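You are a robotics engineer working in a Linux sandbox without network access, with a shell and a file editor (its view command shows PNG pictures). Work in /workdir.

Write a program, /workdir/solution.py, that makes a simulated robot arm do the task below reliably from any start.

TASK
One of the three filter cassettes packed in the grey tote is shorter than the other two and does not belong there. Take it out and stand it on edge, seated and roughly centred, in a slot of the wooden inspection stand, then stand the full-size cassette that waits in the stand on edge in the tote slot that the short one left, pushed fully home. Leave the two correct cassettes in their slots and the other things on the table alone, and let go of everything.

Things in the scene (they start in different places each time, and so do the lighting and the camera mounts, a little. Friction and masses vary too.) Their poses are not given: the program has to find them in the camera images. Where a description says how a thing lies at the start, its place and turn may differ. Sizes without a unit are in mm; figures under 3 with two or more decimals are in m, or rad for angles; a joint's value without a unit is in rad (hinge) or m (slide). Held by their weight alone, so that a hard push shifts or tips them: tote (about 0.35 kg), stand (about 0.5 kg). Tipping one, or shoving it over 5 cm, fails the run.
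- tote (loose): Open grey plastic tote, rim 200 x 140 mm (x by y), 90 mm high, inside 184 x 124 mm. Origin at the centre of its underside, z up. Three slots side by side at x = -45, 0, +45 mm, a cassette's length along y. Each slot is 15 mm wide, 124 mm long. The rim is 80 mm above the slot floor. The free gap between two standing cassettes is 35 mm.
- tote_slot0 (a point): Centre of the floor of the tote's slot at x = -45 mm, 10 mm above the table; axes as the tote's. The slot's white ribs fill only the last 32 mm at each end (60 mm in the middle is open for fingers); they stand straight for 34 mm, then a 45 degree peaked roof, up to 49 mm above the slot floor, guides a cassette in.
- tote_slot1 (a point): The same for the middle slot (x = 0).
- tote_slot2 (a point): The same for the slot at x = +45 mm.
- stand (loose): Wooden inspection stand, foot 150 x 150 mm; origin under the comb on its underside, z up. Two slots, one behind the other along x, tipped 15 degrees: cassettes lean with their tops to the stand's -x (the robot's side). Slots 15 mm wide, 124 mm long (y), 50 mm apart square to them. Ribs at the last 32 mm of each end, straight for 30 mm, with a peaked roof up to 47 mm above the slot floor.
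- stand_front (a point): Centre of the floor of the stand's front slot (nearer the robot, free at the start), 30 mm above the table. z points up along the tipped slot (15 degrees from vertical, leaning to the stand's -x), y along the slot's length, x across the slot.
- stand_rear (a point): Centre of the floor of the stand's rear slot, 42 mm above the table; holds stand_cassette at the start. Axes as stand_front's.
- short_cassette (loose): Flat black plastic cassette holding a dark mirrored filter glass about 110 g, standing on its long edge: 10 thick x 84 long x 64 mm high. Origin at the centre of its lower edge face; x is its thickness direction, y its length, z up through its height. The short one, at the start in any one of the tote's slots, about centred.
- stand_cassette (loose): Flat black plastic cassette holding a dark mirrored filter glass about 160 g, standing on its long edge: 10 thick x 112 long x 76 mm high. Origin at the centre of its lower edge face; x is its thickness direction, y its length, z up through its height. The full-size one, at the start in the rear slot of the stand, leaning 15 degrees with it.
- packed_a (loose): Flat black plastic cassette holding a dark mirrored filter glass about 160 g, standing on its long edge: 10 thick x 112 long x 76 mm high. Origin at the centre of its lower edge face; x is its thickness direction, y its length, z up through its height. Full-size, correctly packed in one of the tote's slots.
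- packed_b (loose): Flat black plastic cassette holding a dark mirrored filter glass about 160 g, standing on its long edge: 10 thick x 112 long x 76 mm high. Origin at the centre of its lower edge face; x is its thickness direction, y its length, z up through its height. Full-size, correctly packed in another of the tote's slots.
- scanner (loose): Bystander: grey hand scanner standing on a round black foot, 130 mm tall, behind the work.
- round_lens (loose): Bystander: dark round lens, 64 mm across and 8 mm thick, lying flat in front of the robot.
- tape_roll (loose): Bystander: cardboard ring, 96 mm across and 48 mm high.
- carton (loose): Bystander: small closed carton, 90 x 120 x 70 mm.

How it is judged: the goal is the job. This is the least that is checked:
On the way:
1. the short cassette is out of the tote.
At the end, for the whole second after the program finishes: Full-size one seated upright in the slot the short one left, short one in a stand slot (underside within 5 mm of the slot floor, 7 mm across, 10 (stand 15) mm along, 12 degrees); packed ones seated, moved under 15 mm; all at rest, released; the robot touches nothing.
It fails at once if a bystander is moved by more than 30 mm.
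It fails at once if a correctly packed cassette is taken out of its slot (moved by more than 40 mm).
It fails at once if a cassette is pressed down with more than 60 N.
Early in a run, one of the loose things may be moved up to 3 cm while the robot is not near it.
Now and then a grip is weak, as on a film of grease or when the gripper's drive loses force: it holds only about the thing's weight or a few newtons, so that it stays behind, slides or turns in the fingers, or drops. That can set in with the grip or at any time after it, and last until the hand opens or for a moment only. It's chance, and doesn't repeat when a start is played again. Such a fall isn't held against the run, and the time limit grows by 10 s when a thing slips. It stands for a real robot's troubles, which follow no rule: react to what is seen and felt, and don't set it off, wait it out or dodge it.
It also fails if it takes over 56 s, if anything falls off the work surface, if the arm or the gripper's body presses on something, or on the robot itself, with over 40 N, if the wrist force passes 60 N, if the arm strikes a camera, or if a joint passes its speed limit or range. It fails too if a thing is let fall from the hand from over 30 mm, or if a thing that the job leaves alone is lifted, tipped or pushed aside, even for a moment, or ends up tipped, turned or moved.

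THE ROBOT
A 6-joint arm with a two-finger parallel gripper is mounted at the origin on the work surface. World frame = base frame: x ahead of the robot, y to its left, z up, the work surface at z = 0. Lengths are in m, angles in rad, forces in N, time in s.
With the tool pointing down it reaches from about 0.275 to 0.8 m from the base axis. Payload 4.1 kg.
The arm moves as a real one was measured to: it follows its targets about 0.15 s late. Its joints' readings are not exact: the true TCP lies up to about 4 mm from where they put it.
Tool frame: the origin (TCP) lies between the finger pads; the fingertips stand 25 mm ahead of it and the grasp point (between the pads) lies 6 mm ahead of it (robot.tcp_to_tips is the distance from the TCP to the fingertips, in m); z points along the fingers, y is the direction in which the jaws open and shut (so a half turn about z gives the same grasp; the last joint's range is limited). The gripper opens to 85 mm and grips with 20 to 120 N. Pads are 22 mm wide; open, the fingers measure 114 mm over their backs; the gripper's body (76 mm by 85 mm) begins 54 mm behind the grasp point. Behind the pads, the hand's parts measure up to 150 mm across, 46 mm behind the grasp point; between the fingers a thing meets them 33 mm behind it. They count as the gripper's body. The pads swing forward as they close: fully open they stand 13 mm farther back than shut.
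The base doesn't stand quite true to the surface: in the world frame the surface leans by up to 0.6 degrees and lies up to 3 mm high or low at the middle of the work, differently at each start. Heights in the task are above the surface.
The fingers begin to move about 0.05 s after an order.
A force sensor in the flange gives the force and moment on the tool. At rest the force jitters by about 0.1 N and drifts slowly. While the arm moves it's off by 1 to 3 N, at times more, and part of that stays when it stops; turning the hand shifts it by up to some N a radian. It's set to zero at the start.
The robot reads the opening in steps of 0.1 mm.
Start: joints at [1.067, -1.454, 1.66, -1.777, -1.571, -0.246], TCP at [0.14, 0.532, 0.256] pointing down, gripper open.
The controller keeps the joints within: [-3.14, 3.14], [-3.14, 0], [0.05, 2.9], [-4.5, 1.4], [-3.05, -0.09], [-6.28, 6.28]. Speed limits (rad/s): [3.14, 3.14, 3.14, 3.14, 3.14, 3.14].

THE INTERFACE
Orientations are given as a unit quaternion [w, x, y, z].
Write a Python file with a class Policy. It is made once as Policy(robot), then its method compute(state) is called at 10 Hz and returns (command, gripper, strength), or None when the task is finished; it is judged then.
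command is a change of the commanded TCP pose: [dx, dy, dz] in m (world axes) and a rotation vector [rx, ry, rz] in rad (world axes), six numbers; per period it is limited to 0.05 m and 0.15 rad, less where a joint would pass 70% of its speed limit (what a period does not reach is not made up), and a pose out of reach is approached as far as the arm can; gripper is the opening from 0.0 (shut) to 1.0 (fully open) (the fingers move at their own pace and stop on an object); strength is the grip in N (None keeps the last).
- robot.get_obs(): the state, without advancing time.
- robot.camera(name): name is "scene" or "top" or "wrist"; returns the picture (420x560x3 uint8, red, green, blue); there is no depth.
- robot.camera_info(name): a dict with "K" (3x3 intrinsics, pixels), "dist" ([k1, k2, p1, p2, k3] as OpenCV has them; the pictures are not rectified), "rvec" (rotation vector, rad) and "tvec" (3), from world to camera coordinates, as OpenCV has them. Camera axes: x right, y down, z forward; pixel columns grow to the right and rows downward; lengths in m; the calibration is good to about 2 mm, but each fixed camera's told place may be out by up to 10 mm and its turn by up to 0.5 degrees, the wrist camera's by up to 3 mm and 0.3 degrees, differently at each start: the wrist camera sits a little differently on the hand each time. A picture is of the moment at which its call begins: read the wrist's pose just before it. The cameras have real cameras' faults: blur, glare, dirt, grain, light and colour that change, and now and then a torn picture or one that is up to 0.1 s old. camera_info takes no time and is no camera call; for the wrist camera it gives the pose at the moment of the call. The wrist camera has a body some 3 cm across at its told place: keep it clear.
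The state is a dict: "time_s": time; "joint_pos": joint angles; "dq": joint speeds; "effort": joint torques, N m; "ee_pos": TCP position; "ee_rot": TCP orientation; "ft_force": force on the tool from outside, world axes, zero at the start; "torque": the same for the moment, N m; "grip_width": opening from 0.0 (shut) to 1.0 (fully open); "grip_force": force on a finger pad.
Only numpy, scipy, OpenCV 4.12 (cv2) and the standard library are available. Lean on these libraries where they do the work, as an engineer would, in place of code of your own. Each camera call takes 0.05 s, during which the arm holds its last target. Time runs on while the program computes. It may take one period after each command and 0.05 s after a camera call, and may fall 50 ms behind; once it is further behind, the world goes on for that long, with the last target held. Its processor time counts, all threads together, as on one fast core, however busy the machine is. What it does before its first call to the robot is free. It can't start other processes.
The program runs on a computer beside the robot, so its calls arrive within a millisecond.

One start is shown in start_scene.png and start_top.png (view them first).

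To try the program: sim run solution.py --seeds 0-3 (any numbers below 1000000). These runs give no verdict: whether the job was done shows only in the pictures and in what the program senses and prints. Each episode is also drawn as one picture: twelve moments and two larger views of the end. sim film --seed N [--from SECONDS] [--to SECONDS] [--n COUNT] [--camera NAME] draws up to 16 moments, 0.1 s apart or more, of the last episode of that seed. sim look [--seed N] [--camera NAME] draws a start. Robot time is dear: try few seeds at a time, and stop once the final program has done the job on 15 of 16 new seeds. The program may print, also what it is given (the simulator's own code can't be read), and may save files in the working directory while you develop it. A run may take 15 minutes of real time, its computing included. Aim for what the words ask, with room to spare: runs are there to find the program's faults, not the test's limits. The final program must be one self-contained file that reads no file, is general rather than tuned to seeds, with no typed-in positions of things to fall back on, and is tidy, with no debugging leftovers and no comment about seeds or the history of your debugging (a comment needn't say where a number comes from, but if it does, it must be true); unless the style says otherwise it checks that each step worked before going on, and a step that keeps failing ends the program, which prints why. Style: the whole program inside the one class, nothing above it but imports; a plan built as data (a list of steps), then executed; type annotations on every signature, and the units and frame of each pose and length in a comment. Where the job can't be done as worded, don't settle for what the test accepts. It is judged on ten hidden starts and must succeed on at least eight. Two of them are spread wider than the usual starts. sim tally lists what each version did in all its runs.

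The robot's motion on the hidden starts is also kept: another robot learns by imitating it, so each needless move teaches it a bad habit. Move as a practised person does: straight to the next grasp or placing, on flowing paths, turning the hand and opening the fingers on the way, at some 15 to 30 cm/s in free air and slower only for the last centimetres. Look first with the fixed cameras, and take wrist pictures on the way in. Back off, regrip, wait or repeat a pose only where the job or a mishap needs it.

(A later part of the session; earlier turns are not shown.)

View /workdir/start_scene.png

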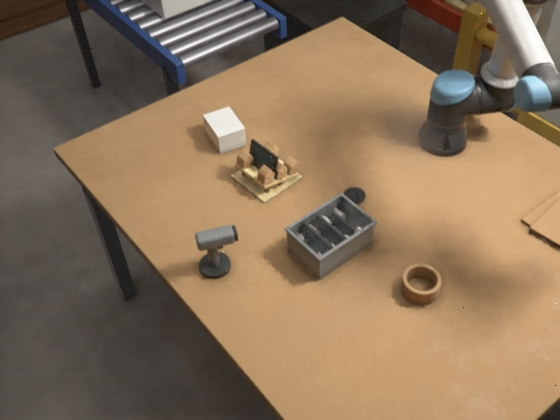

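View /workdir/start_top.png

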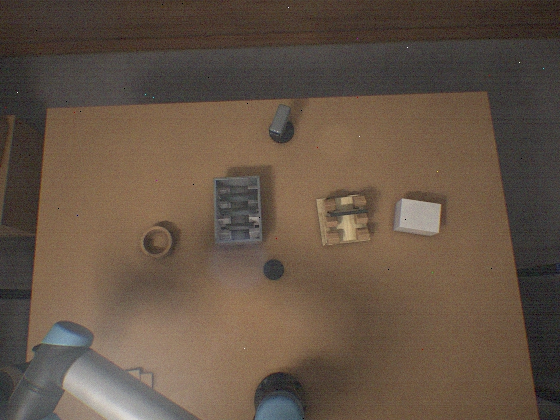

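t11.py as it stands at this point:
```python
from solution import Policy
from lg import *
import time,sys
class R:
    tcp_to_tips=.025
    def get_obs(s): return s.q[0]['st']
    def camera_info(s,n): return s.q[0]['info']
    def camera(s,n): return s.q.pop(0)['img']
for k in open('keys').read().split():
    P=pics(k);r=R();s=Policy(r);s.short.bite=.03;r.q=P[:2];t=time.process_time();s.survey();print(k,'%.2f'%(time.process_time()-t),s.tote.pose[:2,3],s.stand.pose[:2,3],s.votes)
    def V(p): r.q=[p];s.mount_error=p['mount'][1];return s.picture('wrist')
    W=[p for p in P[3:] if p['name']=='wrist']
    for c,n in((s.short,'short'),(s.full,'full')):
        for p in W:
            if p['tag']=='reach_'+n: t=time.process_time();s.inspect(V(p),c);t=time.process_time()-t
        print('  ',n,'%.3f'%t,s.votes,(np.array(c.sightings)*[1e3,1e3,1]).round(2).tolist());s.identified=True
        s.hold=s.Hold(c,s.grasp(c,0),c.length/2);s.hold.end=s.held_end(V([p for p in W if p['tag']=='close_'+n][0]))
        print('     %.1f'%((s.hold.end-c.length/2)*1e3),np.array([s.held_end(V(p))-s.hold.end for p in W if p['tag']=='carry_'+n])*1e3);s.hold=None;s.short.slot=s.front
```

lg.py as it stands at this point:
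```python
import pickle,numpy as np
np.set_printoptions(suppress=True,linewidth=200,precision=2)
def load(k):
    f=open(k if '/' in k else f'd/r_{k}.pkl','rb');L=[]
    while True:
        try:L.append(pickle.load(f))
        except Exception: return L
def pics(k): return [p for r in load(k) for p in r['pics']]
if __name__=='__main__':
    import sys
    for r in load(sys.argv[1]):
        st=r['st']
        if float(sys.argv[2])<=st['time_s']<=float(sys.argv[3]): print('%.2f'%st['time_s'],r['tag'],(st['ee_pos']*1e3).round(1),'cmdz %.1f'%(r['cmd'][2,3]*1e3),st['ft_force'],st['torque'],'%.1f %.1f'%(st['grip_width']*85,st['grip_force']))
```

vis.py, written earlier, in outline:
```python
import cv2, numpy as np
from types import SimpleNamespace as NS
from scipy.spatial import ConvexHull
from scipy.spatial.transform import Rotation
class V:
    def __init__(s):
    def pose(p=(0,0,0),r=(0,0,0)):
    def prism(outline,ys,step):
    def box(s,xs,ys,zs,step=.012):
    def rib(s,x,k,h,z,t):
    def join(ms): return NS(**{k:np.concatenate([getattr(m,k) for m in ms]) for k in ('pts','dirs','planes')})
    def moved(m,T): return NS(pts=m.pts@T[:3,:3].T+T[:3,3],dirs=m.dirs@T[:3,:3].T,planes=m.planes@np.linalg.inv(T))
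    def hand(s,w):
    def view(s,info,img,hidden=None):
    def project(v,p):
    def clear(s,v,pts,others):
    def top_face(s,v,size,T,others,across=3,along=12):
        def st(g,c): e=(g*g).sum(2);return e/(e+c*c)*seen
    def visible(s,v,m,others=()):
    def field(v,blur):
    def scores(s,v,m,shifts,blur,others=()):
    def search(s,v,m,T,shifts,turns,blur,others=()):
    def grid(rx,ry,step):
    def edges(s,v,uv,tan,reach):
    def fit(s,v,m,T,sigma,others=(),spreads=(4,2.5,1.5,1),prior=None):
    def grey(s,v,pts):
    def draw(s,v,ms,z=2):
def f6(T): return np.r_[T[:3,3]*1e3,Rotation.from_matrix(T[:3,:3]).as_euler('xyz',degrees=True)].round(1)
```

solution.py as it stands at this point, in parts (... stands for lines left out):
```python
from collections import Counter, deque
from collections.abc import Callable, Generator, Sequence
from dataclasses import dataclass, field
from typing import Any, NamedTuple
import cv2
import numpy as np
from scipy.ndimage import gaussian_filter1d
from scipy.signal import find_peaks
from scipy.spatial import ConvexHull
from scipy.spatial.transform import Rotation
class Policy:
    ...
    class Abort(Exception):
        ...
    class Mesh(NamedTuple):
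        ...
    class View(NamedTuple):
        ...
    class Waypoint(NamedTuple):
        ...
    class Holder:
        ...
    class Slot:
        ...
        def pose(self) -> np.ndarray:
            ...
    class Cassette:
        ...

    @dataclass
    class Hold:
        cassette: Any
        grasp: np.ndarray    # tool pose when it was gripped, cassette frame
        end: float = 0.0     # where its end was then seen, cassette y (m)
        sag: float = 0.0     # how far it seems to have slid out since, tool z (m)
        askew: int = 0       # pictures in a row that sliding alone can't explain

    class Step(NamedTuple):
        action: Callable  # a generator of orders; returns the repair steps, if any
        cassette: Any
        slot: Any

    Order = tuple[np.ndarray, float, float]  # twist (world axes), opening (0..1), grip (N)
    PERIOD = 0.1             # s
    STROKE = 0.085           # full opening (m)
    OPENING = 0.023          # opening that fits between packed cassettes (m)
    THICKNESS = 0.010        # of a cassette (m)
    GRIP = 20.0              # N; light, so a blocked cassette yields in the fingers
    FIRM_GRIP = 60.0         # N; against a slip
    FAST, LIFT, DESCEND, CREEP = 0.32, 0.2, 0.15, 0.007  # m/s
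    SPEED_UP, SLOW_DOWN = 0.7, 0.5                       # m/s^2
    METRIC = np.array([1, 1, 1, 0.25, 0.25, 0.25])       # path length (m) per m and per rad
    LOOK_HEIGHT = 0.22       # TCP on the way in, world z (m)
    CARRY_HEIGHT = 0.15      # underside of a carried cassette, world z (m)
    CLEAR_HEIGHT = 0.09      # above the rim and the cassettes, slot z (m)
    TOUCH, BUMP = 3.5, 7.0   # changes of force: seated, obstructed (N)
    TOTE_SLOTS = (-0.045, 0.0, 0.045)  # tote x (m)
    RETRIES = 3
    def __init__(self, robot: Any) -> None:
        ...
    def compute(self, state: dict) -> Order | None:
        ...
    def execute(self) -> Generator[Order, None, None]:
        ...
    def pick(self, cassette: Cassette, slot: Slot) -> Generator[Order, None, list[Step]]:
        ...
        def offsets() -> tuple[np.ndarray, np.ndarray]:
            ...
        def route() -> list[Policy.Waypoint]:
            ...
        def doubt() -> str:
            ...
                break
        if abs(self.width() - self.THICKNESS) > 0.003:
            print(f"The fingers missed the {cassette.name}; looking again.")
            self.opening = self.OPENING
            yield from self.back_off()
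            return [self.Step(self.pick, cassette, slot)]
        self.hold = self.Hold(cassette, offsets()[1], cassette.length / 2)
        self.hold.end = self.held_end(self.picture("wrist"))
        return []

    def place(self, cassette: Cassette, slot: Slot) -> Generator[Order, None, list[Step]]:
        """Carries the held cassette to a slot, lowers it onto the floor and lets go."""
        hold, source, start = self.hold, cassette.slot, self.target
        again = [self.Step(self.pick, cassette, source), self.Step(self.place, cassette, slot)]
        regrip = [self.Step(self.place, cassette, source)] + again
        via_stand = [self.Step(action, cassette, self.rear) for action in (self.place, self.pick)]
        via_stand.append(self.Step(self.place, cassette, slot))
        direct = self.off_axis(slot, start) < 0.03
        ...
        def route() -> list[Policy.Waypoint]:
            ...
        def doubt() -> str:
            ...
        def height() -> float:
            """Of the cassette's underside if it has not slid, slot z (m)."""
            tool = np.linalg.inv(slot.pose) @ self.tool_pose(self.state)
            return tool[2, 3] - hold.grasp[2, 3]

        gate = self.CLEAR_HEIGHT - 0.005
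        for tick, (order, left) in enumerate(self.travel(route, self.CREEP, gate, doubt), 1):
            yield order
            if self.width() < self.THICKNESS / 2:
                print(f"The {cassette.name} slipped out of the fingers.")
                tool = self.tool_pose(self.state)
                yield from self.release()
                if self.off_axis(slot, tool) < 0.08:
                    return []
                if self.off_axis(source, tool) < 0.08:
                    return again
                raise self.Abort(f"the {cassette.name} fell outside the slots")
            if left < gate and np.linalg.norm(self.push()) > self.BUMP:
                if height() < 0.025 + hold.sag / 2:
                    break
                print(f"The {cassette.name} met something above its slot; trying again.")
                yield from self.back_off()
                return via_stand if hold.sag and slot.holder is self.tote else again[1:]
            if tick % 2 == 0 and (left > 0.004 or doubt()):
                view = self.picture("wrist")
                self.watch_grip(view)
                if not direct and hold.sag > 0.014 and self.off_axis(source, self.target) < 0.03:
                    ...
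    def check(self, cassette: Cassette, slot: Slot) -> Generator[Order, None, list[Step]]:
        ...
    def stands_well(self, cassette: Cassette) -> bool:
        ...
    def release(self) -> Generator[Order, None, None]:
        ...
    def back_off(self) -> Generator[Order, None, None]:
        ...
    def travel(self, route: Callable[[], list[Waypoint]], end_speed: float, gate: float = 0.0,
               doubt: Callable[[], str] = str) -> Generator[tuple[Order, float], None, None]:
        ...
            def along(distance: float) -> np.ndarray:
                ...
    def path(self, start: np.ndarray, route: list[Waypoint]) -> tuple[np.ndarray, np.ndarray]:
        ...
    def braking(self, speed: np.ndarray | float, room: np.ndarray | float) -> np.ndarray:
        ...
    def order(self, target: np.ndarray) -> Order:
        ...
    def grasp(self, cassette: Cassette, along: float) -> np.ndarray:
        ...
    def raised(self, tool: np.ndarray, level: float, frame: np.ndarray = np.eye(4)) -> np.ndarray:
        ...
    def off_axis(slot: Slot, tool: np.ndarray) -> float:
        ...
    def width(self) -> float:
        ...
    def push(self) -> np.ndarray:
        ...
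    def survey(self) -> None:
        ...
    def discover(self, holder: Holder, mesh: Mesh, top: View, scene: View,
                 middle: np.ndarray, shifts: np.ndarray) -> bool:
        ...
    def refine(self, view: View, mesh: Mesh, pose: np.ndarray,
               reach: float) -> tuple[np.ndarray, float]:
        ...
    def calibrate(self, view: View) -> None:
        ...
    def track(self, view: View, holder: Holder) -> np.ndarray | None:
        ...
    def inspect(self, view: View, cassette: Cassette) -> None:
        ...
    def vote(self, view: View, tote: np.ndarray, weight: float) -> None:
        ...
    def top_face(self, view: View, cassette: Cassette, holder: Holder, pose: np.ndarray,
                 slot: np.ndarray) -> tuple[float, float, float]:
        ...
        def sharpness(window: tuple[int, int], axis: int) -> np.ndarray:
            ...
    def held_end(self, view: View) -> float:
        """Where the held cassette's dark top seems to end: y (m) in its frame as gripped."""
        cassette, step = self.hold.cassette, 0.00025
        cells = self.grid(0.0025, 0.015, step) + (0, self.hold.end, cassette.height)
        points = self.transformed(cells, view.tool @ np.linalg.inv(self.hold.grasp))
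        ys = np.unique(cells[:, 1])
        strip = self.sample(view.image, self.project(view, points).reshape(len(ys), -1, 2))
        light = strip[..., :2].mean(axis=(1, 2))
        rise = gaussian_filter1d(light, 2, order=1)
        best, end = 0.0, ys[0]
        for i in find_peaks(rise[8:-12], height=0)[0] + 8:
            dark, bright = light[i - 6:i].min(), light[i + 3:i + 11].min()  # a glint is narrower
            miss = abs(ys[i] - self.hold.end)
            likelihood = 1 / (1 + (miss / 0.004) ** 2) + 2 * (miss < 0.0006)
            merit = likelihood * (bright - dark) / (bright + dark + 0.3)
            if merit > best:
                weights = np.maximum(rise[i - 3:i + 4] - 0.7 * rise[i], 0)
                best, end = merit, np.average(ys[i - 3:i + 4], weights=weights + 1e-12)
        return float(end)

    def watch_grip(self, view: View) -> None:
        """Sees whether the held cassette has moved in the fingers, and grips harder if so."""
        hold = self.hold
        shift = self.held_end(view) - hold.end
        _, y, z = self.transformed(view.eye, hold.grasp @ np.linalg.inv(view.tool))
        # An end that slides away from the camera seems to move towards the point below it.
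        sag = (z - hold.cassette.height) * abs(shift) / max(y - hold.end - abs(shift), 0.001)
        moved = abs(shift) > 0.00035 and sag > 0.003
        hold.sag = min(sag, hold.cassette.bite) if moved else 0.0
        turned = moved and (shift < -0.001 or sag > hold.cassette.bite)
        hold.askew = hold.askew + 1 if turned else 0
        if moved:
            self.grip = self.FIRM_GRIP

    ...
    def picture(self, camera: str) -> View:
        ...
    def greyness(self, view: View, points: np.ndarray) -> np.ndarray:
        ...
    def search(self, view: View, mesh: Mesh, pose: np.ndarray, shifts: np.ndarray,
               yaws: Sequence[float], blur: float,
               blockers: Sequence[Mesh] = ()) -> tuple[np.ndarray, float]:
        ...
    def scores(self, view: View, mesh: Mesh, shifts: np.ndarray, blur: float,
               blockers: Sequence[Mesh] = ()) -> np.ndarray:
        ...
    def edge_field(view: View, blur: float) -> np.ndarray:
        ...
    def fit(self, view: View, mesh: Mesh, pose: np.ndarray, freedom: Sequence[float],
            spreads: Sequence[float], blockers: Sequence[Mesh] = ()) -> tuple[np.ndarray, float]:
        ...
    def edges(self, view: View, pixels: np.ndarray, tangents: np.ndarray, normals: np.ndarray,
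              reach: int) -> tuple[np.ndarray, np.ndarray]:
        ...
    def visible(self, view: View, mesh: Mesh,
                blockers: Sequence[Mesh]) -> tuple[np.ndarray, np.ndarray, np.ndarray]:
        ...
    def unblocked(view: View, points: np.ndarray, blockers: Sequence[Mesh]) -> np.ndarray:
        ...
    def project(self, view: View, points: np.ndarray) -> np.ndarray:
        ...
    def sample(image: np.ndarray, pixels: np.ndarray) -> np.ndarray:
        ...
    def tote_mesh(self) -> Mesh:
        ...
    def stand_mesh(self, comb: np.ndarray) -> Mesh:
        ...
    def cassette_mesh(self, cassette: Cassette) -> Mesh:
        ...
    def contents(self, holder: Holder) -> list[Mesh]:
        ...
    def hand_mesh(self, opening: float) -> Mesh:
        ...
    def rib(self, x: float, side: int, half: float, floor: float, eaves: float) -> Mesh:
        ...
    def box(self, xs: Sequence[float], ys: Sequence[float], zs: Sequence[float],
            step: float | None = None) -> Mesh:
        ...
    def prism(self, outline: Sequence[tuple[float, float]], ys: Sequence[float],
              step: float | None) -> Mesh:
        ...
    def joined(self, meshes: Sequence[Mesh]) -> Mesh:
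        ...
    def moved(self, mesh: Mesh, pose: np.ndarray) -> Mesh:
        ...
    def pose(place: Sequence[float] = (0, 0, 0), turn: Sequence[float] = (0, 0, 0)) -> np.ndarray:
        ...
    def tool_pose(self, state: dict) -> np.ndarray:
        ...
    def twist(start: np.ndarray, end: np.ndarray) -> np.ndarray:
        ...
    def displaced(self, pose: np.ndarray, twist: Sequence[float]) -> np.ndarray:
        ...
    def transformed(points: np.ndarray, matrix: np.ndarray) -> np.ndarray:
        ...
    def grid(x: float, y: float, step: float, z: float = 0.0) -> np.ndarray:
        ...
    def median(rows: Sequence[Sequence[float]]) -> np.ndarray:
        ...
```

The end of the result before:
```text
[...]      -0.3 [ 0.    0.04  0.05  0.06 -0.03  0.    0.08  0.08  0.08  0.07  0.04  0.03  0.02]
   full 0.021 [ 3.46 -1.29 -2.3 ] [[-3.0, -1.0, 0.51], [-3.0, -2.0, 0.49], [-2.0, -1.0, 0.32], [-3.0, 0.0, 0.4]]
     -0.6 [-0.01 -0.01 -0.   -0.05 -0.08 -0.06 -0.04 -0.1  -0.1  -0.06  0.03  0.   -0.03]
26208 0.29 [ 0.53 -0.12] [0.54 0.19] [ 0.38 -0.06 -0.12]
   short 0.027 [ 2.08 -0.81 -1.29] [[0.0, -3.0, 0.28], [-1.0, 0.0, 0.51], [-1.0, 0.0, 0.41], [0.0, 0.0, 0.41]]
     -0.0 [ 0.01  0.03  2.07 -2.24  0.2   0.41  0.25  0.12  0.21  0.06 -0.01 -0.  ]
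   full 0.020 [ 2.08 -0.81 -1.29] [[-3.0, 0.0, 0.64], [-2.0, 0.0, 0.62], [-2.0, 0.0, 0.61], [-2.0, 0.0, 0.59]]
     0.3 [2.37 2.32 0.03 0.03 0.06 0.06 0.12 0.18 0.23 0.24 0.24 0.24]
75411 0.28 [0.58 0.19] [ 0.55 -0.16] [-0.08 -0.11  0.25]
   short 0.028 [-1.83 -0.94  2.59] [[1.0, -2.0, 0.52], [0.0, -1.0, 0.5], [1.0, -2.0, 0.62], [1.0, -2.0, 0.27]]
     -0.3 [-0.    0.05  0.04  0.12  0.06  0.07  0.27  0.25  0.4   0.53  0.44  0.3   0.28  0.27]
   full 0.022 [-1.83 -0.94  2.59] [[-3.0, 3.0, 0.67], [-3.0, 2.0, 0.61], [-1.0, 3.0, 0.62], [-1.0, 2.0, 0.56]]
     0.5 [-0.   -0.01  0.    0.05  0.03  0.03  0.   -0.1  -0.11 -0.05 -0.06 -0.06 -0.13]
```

```bash
cd /workdir; python3 - <<'E'
t=open('solution.py').read()
def rep(a,b):
    global t
    assert t.count(a)==1,a
    t=t.replace(a,b)
rep("light = strip[..., :2].mean(axis=(1, 2))","light = np.median(strip[..., :2].mean(axis=2), axis=1)")
rep("merit = likelihood * (bright - dark) / (bright + dark + 0.3)","merit = likelihood * rise[i] * (bright - dark) / (bright + dark + 0.3) ** 2")
rep("        askew: int = 0       # pictures in a row that sliding alone can't explain\n","""        sliding: int = 0     # pictures in a row that show it far out
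        askew: int = 0       # pictures in a row that sliding alone can't explain
""")
rep("if not direct and hold.sag > 0.014 and","if hold.sliding > 1 and not direct and")
rep("        hold.askew = hold.askew + 1","        hold.sliding = hold.sliding + 1 if hold.sag > 0.012 else 0\n        hold.askew = hold.askew + 1")
rep("if tick % 2 == 0 and (left > 0.004 or doubt()):","if (tick % 2 == 0 or hold.sliding == 1) and (left > 0.004 or doubt()):")
open('solution.py','w').write(t)
E
OPENBLAS_NUM_THREADS=1 python3 t11.py | grep '^     ' | cut -c1-130
cat > wrap.py <<'E'

import pickle
np.set_printoptions(suppress=True,linewidth=200,precision=2)
_P=Policy
class Policy(_P):
    def __init__(s,r):
        s.pics=[];s.tag='survey';s.f=None;s.n=0;s.inj=None;super().__init__(r)
    def say(s,*a): print('%.2f'%s.state['time_s'],*a)
    def picture(s,name):
        r=s.robot;rec={}
        class X:
            def get_obs(_): rec['st']=r.get_obs();return rec['st']
            def camera_info(_,n): rec['info']=r.camera_info(n);return rec['info']
            def camera(_,n): rec['img']=r.camera(n);return rec['img']
        s.robot=X();v=super().picture(name);s.robot=r
        s.pics.append(dict(rec,name=name,tag=s.tag,at=dict(tote=s.tote.pose,stand=s.stand.pose),mount=np.array([0,s.mount_error,0]),slot=s.votes.argmax()));return v
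    def nm(s,c): return 'short' if c is s.short else 'full'
    def pick(s,c,sl):
        s.tag='pick_'+s.nm(c);r=yield from super().pick(c,sl)
        s.say(s.tag,s.votes if c is s.short else '',(np.array(c.sightings).reshape(-1,3)*[1e3,1e3,100]).round().astype(int).tolist(),'F',s.push(),'end %.1f'%((s.hold.end-c.length/2)*1e3) if s.hold else '', 'mount %.1f %.2f'%(s.mount_error*1e3,s.mount_support) if c is s.short else '');return r
    def place(s,c,sl):
        s.tag='place_'+s.nm(c);s.sl=sl;s.n=0;return (yield from super().place(c,sl))
    def release(s):
        s.say('release',(np.linalg.inv(s.sl.pose)@s.tool_pose(s.state)@np.linalg.inv(s.hold.grasp))[:3,3]*1e3,s.felt_floor,s.push());yield from super().release()
    def check(s,c,sl):
        s.tag='check_'+s.nm(c);r=yield from super().check(c,sl)
        s.say(s.tag,(np.array(c.sightings).reshape(-1,3)*[1e3,1e3,100]).round().astype(int).tolist(),'moved',(sl.holder.pose[:2,3]-s.first[sl.holder.name][:2,3])*1e3);return r
    def survey(s):
        super().survey();s.first=dict(tote=s.tote.pose,stand=s.stand.pose)
    def watch_grip(s,v):
        a=s.hold.sag;super().watch_grip(v)
        if abs(s.hold.sag-a)>.002: s.say('SAG %.1f'%(s.hold.sag*1e3),s.hold.askew,'grip %.1f'%s.state['grip_force'])
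    def compute(s,st):
        if not s.f:
            k='%05d'%(abs(s.robot.camera_info('top')['tvec'][1])*1e7%1e5);s.f=open('d/r_s%s.pkl'%k,'wb');print('KEY s'+k);s.inj=list(INJECT.get(k,[]))
        c=super().compute(st);s.n+=1
        if c and s.inj and s.inj[0][0]==s.tag and s.n>=s.inj[0][1]:
            c=(c[0],s.inj[0][3]/85,c[2]);s.say('inject')
            if s.n>=s.inj[0][1]+s.inj[0][2]-1: s.inj.pop(0)
        pickle.dump(dict(st=st,tag=s.tag,cmd=s.target,pics=s.pics),s.f);s.f.flush();s.pics=[]
        return c
E
cat > mk.sh <<'E'
(cat solution.py wrap.py; echo "INJECT=${1:-dict()}") > dev.py
E
sh mk.sh; sim run dev.py --seeds 11-14 | grep -v -e drawn -e printed: | sed 's/(forces sm.*limit)//'
```

```text
     0.4 [-0.03 -0.04 -0.13  0.23 -2.5  -2.4  -2.4  -2.41]
     0.2 [ 0.01  0.03 -0.15 -0.1  -0.02 -0.   -0.11 -0.11 -0.14]
     0.3 [0.08 0.13 0.1  0.09 0.06 0.08 0.09 0.08 0.04 0.08]
     -0.1 [ 0.03  0.09  0.01 -0.05 -0.05 -0.01  0.06  0.03  0.03  0.01]
     8.3 [ 0.1   0.26 -2.15  0.22  0.22  0.22  0.23  0.26  0.26]
     0.7 [-0.13 -0.12  0.05  0.08  0.02 -0.12 -0.1  -0.08 -0.07]
     -0.1 [-0.01 -0.14  0.31  0.01 -0.01  0.09  0.08  0.01  0.07  0.03 -0.06 -0.09  0.02]
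     0.3 [ 0.01 -0.01 -0.01 -0.05 -0.03 -0.01 -0.05 -0.03 -0.07  0.   -0.03 -0.   -0.01]
     0.2 [ 0.02  0.03  0.01 -0.03 -0.03 -0.01  0.08  0.09  0.04  0.01  0.05  0.06  1.35]
     0.0 [ 0.01  0.02 -0.01  0.07  0.09  0.13  0.09  0.03  0.1   0.13  0.13  0.12 -0.02]
     -1.1 [0.08 0.17 0.25 0.17 0.26 0.33 0.3  0.33 0.33 0.32 0.22 0.09 0.1  0.1 ]
     0.3 [-0.    0.    0.02  0.01 -0.01 -0.01 -0.02 -0.02 -0.05 -0.    0.01  0.   -0.01 -0.04]
     0.3 [ 0.02 -0.05 -0.05 -0.01 -0.08 -0.03  0.08  0.13  0.03 -0.15 -0.08  0.11]
     0.1 [0.   0.04 0.04 0.07 0.12 0.09 0.1  0.07 0.07 0.14 0.14 0.09]
     0.5 [ 0.01  0.04  0.09  0.02  0.07  0.07  0.09  0.05  0.04  0.06  0.03  0.   -0.01]
     -0.2 [0.01 0.92 0.96 0.92 0.9  0.9  0.85 0.89 0.87 0.94 0.94 0.93 0.85]
     -0.3 [-0.    0.03  0.05  0.05 -0.04 -0.01  0.05  0.06  0.07  0.06  0.03  0.02  0.02]
     -0.6 [-0.01 -0.    0.   -0.05 -0.08 -0.05 -0.03 -0.09 -0.09 -0.05  0.04  0.   -0.03]
     -0.1 [ 0.03  0.04  0.89 -2.28  0.07  0.21  0.17  0.08  0.15  0.15  0.06  0.12]
     0.3 [2.37 2.3  0.02 0.   2.35 0.01 0.03 0.06 0.1  0.14 0.13 0.16]
     -0.3 [-0.    0.05  0.05  0.13  0.06  0.08  0.27  0.25  0.38  0.55  0.43  0.31  0.27  0.26]
     0.5 [-0.01 -0.02 -0.    0.05  0.02  0.04  0.02 -0.09 -0.1  -0.03 -0.04 -0.05 -0.12]
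seed 11: ran (16.81 s, 0.91 s of it while the program computed)
  peaks : {'wrist_N': 27.3, 'joint_speed': 0.22}
    KEY s10382
    4.26 pick_short [-0.81  2.02 -0.88] [[0, -1, 22], [0, -2, 36], [0, -2, 59], [0, -2, 67]] F [-0.97 -0.32  3.22] end 0.0 mount 0.6 0.58
    8.61 release [-0.81  0.04 -1.4 ] True [-13.01   5.7   20.35]
    9.16 check_short [[-5, 1, 47], [-5, 0, 46]] moved [12.08 -0.79]
    10.66 pick_full  [[-3, -1, 49], [-3, 0, 41], [-4, 0, 52]] F [-1.93  0.34  1.82] end 0.3 
    14.56 release [0.25 0.04 0.77] True [-2.87 -2.11 11.45]
    15.51 check_full [[0, 1, 50], [0, 0, 55], [0, 0, 44]] moved [13.77  0.54]
    Done: the cassettes are swapped.
seed 12: ran (17.78 s, 0.28 s of it while the program computed)
  peaks : {'wrist_N': 13.84, 'joint_speed': 0.29}
    KEY s36781
    4.43 pick_short [ 1.83 -0.73 -1.07] [[0, -3, 37], [0, -2, 46], [0, -2, 54], [0, -1, 39]] F [-0.91  0.46  4.89] end -0.3 mount -0.5 0.61
    8.73 release [-0.89  0.01 -0.07] True [-6.83 -0.95 11.02]
    9.28 check_short [[-4, 0, 59], [-4, 0, 43]] moved [ 0.78 -6.1 ]
    10.78 pick_full  [[-3, 1, 47], [-3, 2, 28], [-4, 3, 15]] F [-1.8  -0.05  2.27] end 1.3 
    15.53 release [ 0.04 -0.09 -4.29] True [-0.    0.26  0.21]
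    16.48 check_full [[-1, 2, 48], [-1, 2, 28], [0, 2, 23]] moved [ 3.78 -8.04]
    Done: the cassettes are swapped.
seed 13: ran (19.64 s, 0.29 s of it while the program computed)
  peaks : {'wrist_N': 14.33, 'joint_speed': 0.27}
    KEY s78657
    4.44 pick_short [-0.39  1.41 -0.4 ] [[0, 1, 34], [0, 0, 54], [0, 2, 69], [0, 2, 59]] F [-0.59  0.16  6.01] end -0.2 mount 1.3 0.59
    8.69 release [-1.01  0.02 -0.26] True [-2.98 -0.28  6.  ]
    9.24 check_short [[-3, -2, 55], [-4, -2, 51]] moved [-10.52  -9.15]
    10.74 pick_full  [[-3, 0, 62], [-1, -3, 57], [-2, -3, 50]] F [-1.65  0.02  2.4 ] end 2.3 
    13.49 SAG 34.0 1 grip 23.6
    17.39 release [ 0.29 -0.06  0.27] True [-3.08  1.62 14.38]
    18.34 check_full [[1, 3, 54], [1, 0, 58], [1, 0, 55]] moved [-9.6  -9.46]
    Done: the cassettes are swapped.
seed 14: ran (16.97 s, 0.38 s of it while the program computed)
  peaks : {'wrist_N': 7.56, 'joint_speed': 0.31}
    KEY s07379
    4.62 pick_short [-0.45  1.49 -0.57] [[2, -2, 25], [0, 0, 44], [0, -1, 44]] F [-0.5   0.25  1.95] end 0.7 mount 0.4 0.58
    8.88 release [-1.13 -0.07 -1.08] True [-2.47 -1.25  4.66]
    9.43 check_short [[-4, 0, 28], [-4, 1, 18]] moved [  3.01 -12.51]
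    10.93 pick_full  [[-3, -2, 33], [-3, 0, 19], [-3, 0, 22]] F [-1.67  0.05  2.01] end -0.3 
    14.72 release [0.   0.01 1.14] True [-1.26  0.37  5.5 ]
    15.68 check_full [[0, 0, 17], [-1, 0, 25]] moved [  1.25 -13.07]
    Done: the cassettes are swapped.
4 run
```

```bash
cd /workdir; cat > rp.py <<'E'
from solution import Policy
from lg import *
import cv2
from vis import tile
class R:
    tcp_to_tips=.025
    def get_obs(s): return s.q[0]['st']
    def camera_info(s,n): return s.q[0]['info']
    def camera(s,n): return s.q.pop(0)['img']
r=R();s=Policy(r)
def V(p): r.q=[p];s.mount_error=p['mount'][1];return s.picture(p['name'])
def carried(k,n):
    W=[p for p in pics(k) if p['name']=='wrist' and p['st']['grip_width']<.13 and p['tag'].endswith(n)]
    c=getattr(s,n);s.short.bite=.027 if k[0]=='s' else .03;s.hold=s.Hold(c,s.grasp(c,0),c.length/2);return c,W
def show(p,z=1): return cv2.resize((255*np.clip(V(p).image/2,0,1)**.6).astype('uint8'),None,fx=z,fy=z,interpolation=cv2.INTER_CUBIC)[...,::-1].copy()
E
cat > t12.py <<'E'
from rp import *
I=[]
for k,n in (('76710','short'),('92199','short'),('26208','short'),('26208','full'),('s78657','full'),('01614','short'),('75411','short'),('20971','short')):
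    c,W=carried(k,n);im=np.full((620,480,3),255,np.uint8)
    for j,p in enumerate(W):
        v=V(p);cells=s.grid(.0025,.015,.00025)+(0,c.length/2,c.height)
        st=s.sample(v.image,s.project(v,s.transformed(cells,v.tool@np.linalg.inv(s.hold.grasp))).reshape(121,-1,2))[...,:2].mean(2)
        for l,col in((st.mean(1),(0,0,0)),(np.quantile(st,.1,axis=1),(0,0,255))): cv2.polylines(im,[np.c_[np.arange(121)*4,100+j*38-l*100].astype(np.int32)],False,col,1,cv2.LINE_AA)
    im[:,240]=128;im[:,0]=0;im[0]=0;I.append(im)
tile(I,4);A=cv2.imread('v.png')
B=np.hstack([show(p,2)[160:640,320:800] for k,t in(('s07379','pick_full'),('s07379','check_full'),('s36781','pick_full'),('s36781','check_full')) for p in [[p for p in pics(k) if p['tag']==t][-1]]])
cv2.imwrite('v.png',np.vstack([A,B]))
E
python3 t12.py; python3 lg.py s36781 14 15.8; python3 lg.py s78657 3.9 4.7;python3 lg.py s10382 0 20 | awk '{d=$1-p; if(d>0.16)print $1,d,$2; p=$1}'
```

View /workdir/v.png

```text
14.03 place_full [ 581.9 -169.4   93.3] cmdz 87.8 [-0.43  0.17 -1.38] [-0.01 -0.03  0.01] 9.7 23.3
14.13 place_full [ 581.9 -169.4   89.9] cmdz 87.1 [-0.05 -0.07 -0.94] [-0.   -0.01  0.  ] 9.7 23.3
14.23 place_full [ 581.9 -169.4   88.3] cmdz 86.4 [-0.12  0.1  -0.86] [-0.01 -0.04  0.  ] 9.7 23.3
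14.33 place_full [ 581.9 -169.4   87.4] cmdz 85.7 [-0.53  0.13 -0.78] [-0.01 -0.01  0.  ] 9.7 23.3
14.43 place_full [ 581.9 -169.4   86.7] cmdz 85.0 [-0.18 -0.08 -0.77] [ 0.01 -0.01  0.01] 9.7 23.3
14.53 place_full [ 581.9 -169.4   86. ] cmdz 84.3 [-0.3  -0.05 -0.72] [ 0.   -0.03  0.01] 9.7 23.3
14.63 place_full [ 581.9 -169.4   85.3] cmdz 83.6 [-0.52  0.16 -0.7 ] [-0.01 -0.02 -0.  ] 9.7 23.3
14.73 place_full [ 581.9 -169.4   84.6] cmdz 82.9 [-0.18 -0.12 -0.73] [ 0.01 -0.02 -0.  ] 9.7 23.3
14.83 place_full [ 581.9 -169.4   83.9] cmdz 82.2 [-0.11  0.07 -0.49] [ 0.01 -0.    0.01] 9.7 23.3
14.93 place_full [ 581.9 -169.4   83.2] cmdz 81.5 [-0.48  0.03 -0.77] [ 0.   -0.02  0.01] 9.7 23.2
15.03 place_full [ 582.  -169.5   82.7] cmdz 80.8 [-1.74  0.22  2.81] [0.13 0.4  0.01] 9.7 23.6
15.13 place_full [ 582.  -169.5   82. ] cmdz 80.1 [-1.8   0.13  2.68] [0.08 0.41 0.01] 9.7 23.3
15.23 place_full [ 582.  -169.5   81.3] cmdz 79.4 [-2.    0.19  2.75] [0.09 0.4  0.01] 9.7 23.3
15.33 place_full [ 582.  -169.5   80.6] cmdz 78.7 [-1.97  0.05  2.74] [0.1  0.42 0.  ] 9.7 23.3
15.43 place_full [ 582.  -169.5   79.9] cmdz 78.0 [-1.88  0.68  2.84] [ 0.08  0.42 -0.  ] 9.7 23.3
15.53 place_full [ 582.  -169.5   79.3] cmdz 79.3 [-1.8   0.42  2.95] [0.09 0.42 0.01] 9.7 23.3
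15.63 check_full [ 582.  -169.5   78.7] cmdz 86.3 [-0.62  0.31  0.31] [-0.01 -0.02 -0.  ] 15.6 0.0
15.73 check_full [ 581.9 -169.5   79.5] cmdz 100.3 [-0.5   0.13 -0.29] [-0.01 -0.01 -0.  ] 23.0 0.0
3.94 pick_short [ 616.  -130.9  108.2] cmdz 80.0 [-0.62 -0.43  1.26] [-0.02 -0.    0.01] 23.0 0.0
4.04 pick_short [ 616.1 -130.6   96.6] cmdz 74.9 [-0.31 -0.26  0.15] [-0.02 -0.    0.01] 23.0 0.0
4.14 pick_short [ 616.  -130.3   85.7] cmdz 74.9 [ 0.58  0.01 -0.75] [-0.01  0.   -0.  ] 23.0 0.0
4.24 pick_short [ 616.  -130.2   78.7] cmdz 74.9 [ 0.27 -0.01  0.38] [-0.04 -0.02  0.02] 23.0 0.0
4.34 pick_short [ 615.9 -130.2   75.9] cmdz 74.9 [ 0.25 -0.26 -0.05] [-0.01 -0.02  0.01] 17.1 0.0
4.44 place_short [ 616.1 -130.3   75.4] cmdz 81.9 [-0.46 -0.05  6.27] [0.09 0.32 0.02] 9.6 23.2
4.59 place_short [ 616.  -130.2   75.7] cmdz 95.9 [ 0.2  -0.15 -1.38] [-0.02 -0.01  0.01] 9.6 22.1
4.69 place_short [ 615.8 -130.2   80.1] cmdz 115.9 [ 0.13 -0.35 -1.93] [-0.   -0.01  0.  ] 9.6 22.1
1.11 1.11 pick_short
```

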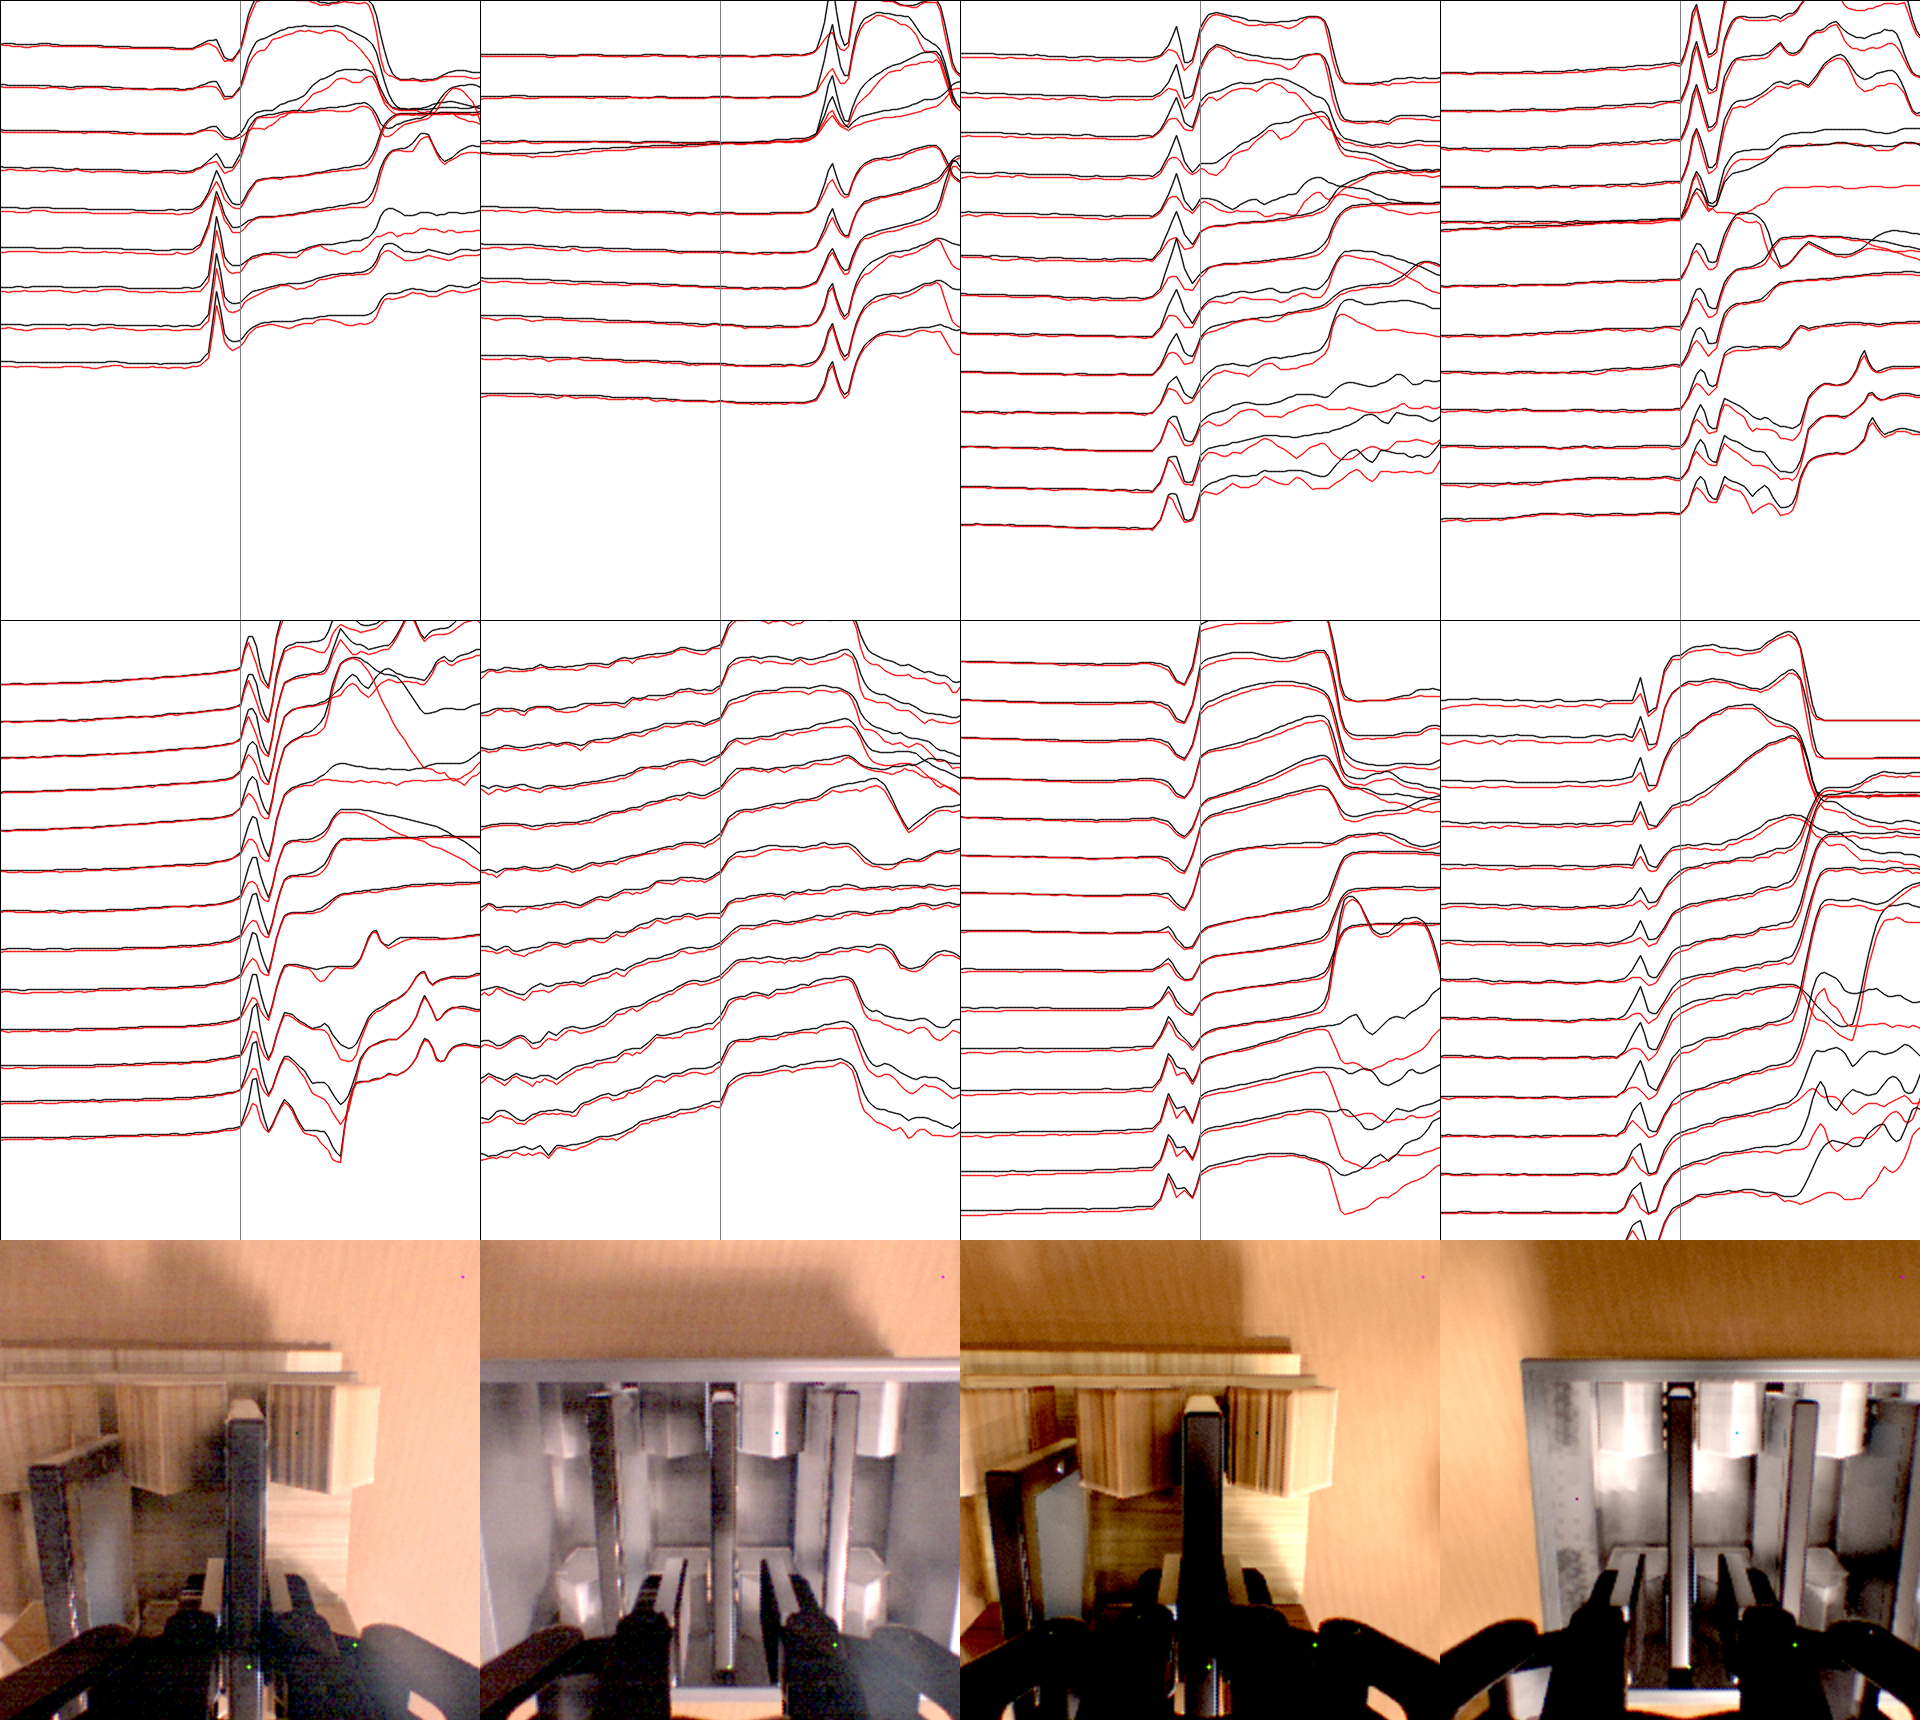

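```bash
cd /workdir; cat > ed.py <<'E'
t=open('/workdir/solution.py').read()
def rep(a,b):
    global t
    assert t.count(a)==1,a
    t=t.replace(a,b);open('/workdir/solution.py','w').write(t)
def span(a,b,new): rep(t[t.index(a):t.index(b,t.index(a))],new)
E
python3 - <<'E'
from ed import *
span("        light = np.median(strip","    def watch_grip",'''        light = strip[..., :2].mean(axis=(1, 2))
        rise = gaussian_filter1d(light, 1.5, order=1)
        best, end = 0.0, ys[0]
        for i in find_peaks(rise[8:-8], height=0)[0] + 8:
            # The rounded edge may glint: that is a rise before a fall, the end a rise after it.
            before, after = (max(0.0, -rise[j:j + 5].min()) for j in (i - 7, i + 2))
            miss = abs(ys[i] - self.hold.end)
            likelihood = 1 / (1 + (miss / 0.004) ** 2) + 2 * (miss < 0.0006)
            merit = likelihood * (rise[i] + before - 2 * after) / (light[i - 8:i].mean() + 0.2)
            if merit > best:
                weights = np.maximum(rise[i - 3:i + 4] - 0.6 * rise[i], 1e-12)
                best, end = merit, np.average(ys[i - 3:i + 4], weights=weights)
        return float(end)

''')
rep('''        self.hold.end = self.held_end(self.picture("wrist"))
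''','''        end = self.held_end(self.picture("wrist"))
        off_centre = np.clip(end - cassette.length / 2, -0.003, 0.003)  # cassette y (m)
        self.hold.grasp[1, 3] -= off_centre
        self.hold.end = end - off_centre
''')
rep("3.5, 7.0","2.5, 7.0")
E
echo s10382 s36781 s78657 s07379 >> keys
cat > t13.py <<'E'
from rp import *
import sys
for k in sys.argv[1:] or open('keys').read().split():
  for n in('short','full'):
    c,W=carried(k,n)
    if not W: continue
    s.hold.end=s.held_end(V(W[0]));d=np.array([s.held_end(V(p))-s.hold.end for p in W[1:]])*1e3
    print(k,n,'%.1f'%((s.hold.end-c.length/2)*1e3),d if abs(d).max()>.3 else '',end='\n' if n=='full' else ' | ')
E
python3 t13.py
cat > t14.py <<'E'
from rp import *
for k in open('keys').read().split():
  out=[]
  for n,h in(('short',s.stand),('full',s.tote)):
    c,W=carried(k,n);T=W[-1]['at'][h.name];sl=s.front.local if n=='short' else s.tote_slots[W[-1]['slot']];o=[]
    for p in W:
        v=V(p);v.hand.append(s.moved(s.box((-.007,.007),(-.06,.06),(0,c.height)),v.tool@np.linalg.inv(s.hold.grasp)))
        pts=s.transformed(s.grid(0,.05,.005)+(0,0,c.height),T@sl)
        if s.unblocked(v,pts,[]).mean()>.4: o.append(round(s.top_face(v,c,h,T,sl)[2],2))
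    out.append(o)
  print(k,out)
E
python3 t14.py
```

```text
76710 short 0.4  | 76710 full 0.1 
66949 short 0.3  | 66949 full -0.2 
92199 short 8.4  | 92199 full 0.6 
72416 short -0.2  | 72416 full 0.3 
03344 short 0.2 [-0.02  0.   -0.01 -0.05 -0.05 -0.05  0.06  0.07 -0.   -0.02  0.02  0.03  1.32] | 03344 full -0.0 
20971 short -1.1 [0.08 0.15 0.26 0.2  0.26 0.33 0.32 0.35 0.31 0.34 0.29 0.11 0.09 0.1 ] | 20971 full 0.3 
01614 short 0.3  | 01614 full 0.1 
70700 short 0.4  | 70700 full -0.3 [0.   0.9  0.93 0.91 0.88 0.89 0.85 0.88 0.85 0.92 0.93 0.92 0.85]
78560 short -0.3  | 78560 full -0.6 
26208 short -0.1  | 26208 full 2.6 
75411 short -0.3 [0.   0.05 0.04 0.1  0.05 0.06 0.23 0.23 0.32 0.45 0.33 0.25 0.26 0.24] | 75411 full 0.5 
s10382 short 0.0  | s10382 full 0.3 
s36781 short -0.3 [0.02 0.04 0.12 0.18 0.31 0.23 0.32 0.1  0.13 0.13 0.1  0.06 0.01] | s36781 full 1.3 
s78657 short -0.2  | s78657 full 2.2 [0.01 0.02 0.09 0.06 0.08 0.1  0.11 0.04 0.06 0.12 0.12 4.43]
s07379 short 0.7  | s07379 full -0.3 
76710 [[], [-0.01, -0.0, 0.05, 0.23, -0.24]]
66949 [[-0.0, 0.01, 0.0, 0.11, 0.2, -0.03], []]
92199 [[], [-0.0, 0.0, 0.0, 0.15, -0.14]]
72416 [[-0.0, 0.0, 0.0, 0.01, 0.01, 0.06, 0.19, 0.22, 0.18, 0.02], []]
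03344 [[], [0.04, 0.05, 0.01, 0.01, 0.01, -0.02, 0.05, -0.04, -0.09]]
20971 [[0.01, 0.01, -0.02, -0.0, 0.01, 0.06, 0.16, 0.14, 0.07, 0.19], []]
01614 [[], [0.0, -0.0, 0.01, -0.02, -0.0, 0.15, 0.13, -0.04, -0.26]]
70700 [[-0.0, 0.0, -0.0, 0.0, -0.0, 0.02, -0.06, 0.05, -0.08, 0.14], []]
78560 [[], [-0.0, -0.0, 0.0, -0.0, 0.16, 0.02, 0.05, 0.16, -0.25, 0.13]]
26208 [[0.0, 0.01, 0.02, 0.11, 0.02, 0.37, 0.32, 0.18, 0.08], []]
75411 [[], [-0.0, 0.0, -0.0, 0.0, 0.03, 0.11, 0.08, -0.05, -0.14]]
s10382 [[], [0.0, 0.0, 0.0, 0.0, 0.0, 0.13, 0.04, -0.01]]
s36781 [[0.0, 0.0, 0.0, 0.09, 0.01, 0.05, 0.17, 0.22, -0.02, 0.09], []]
s78657 [[0.0, 0.0, 0.01, 0.01, 0.0, 0.05, 0.25, 0.26, 0.1, 0.19], []]
s07379 [[0.11, 0.08, 0.01, 0.02, 0.0, 0.1, 0.08, 0.06, -0.01], []]
```

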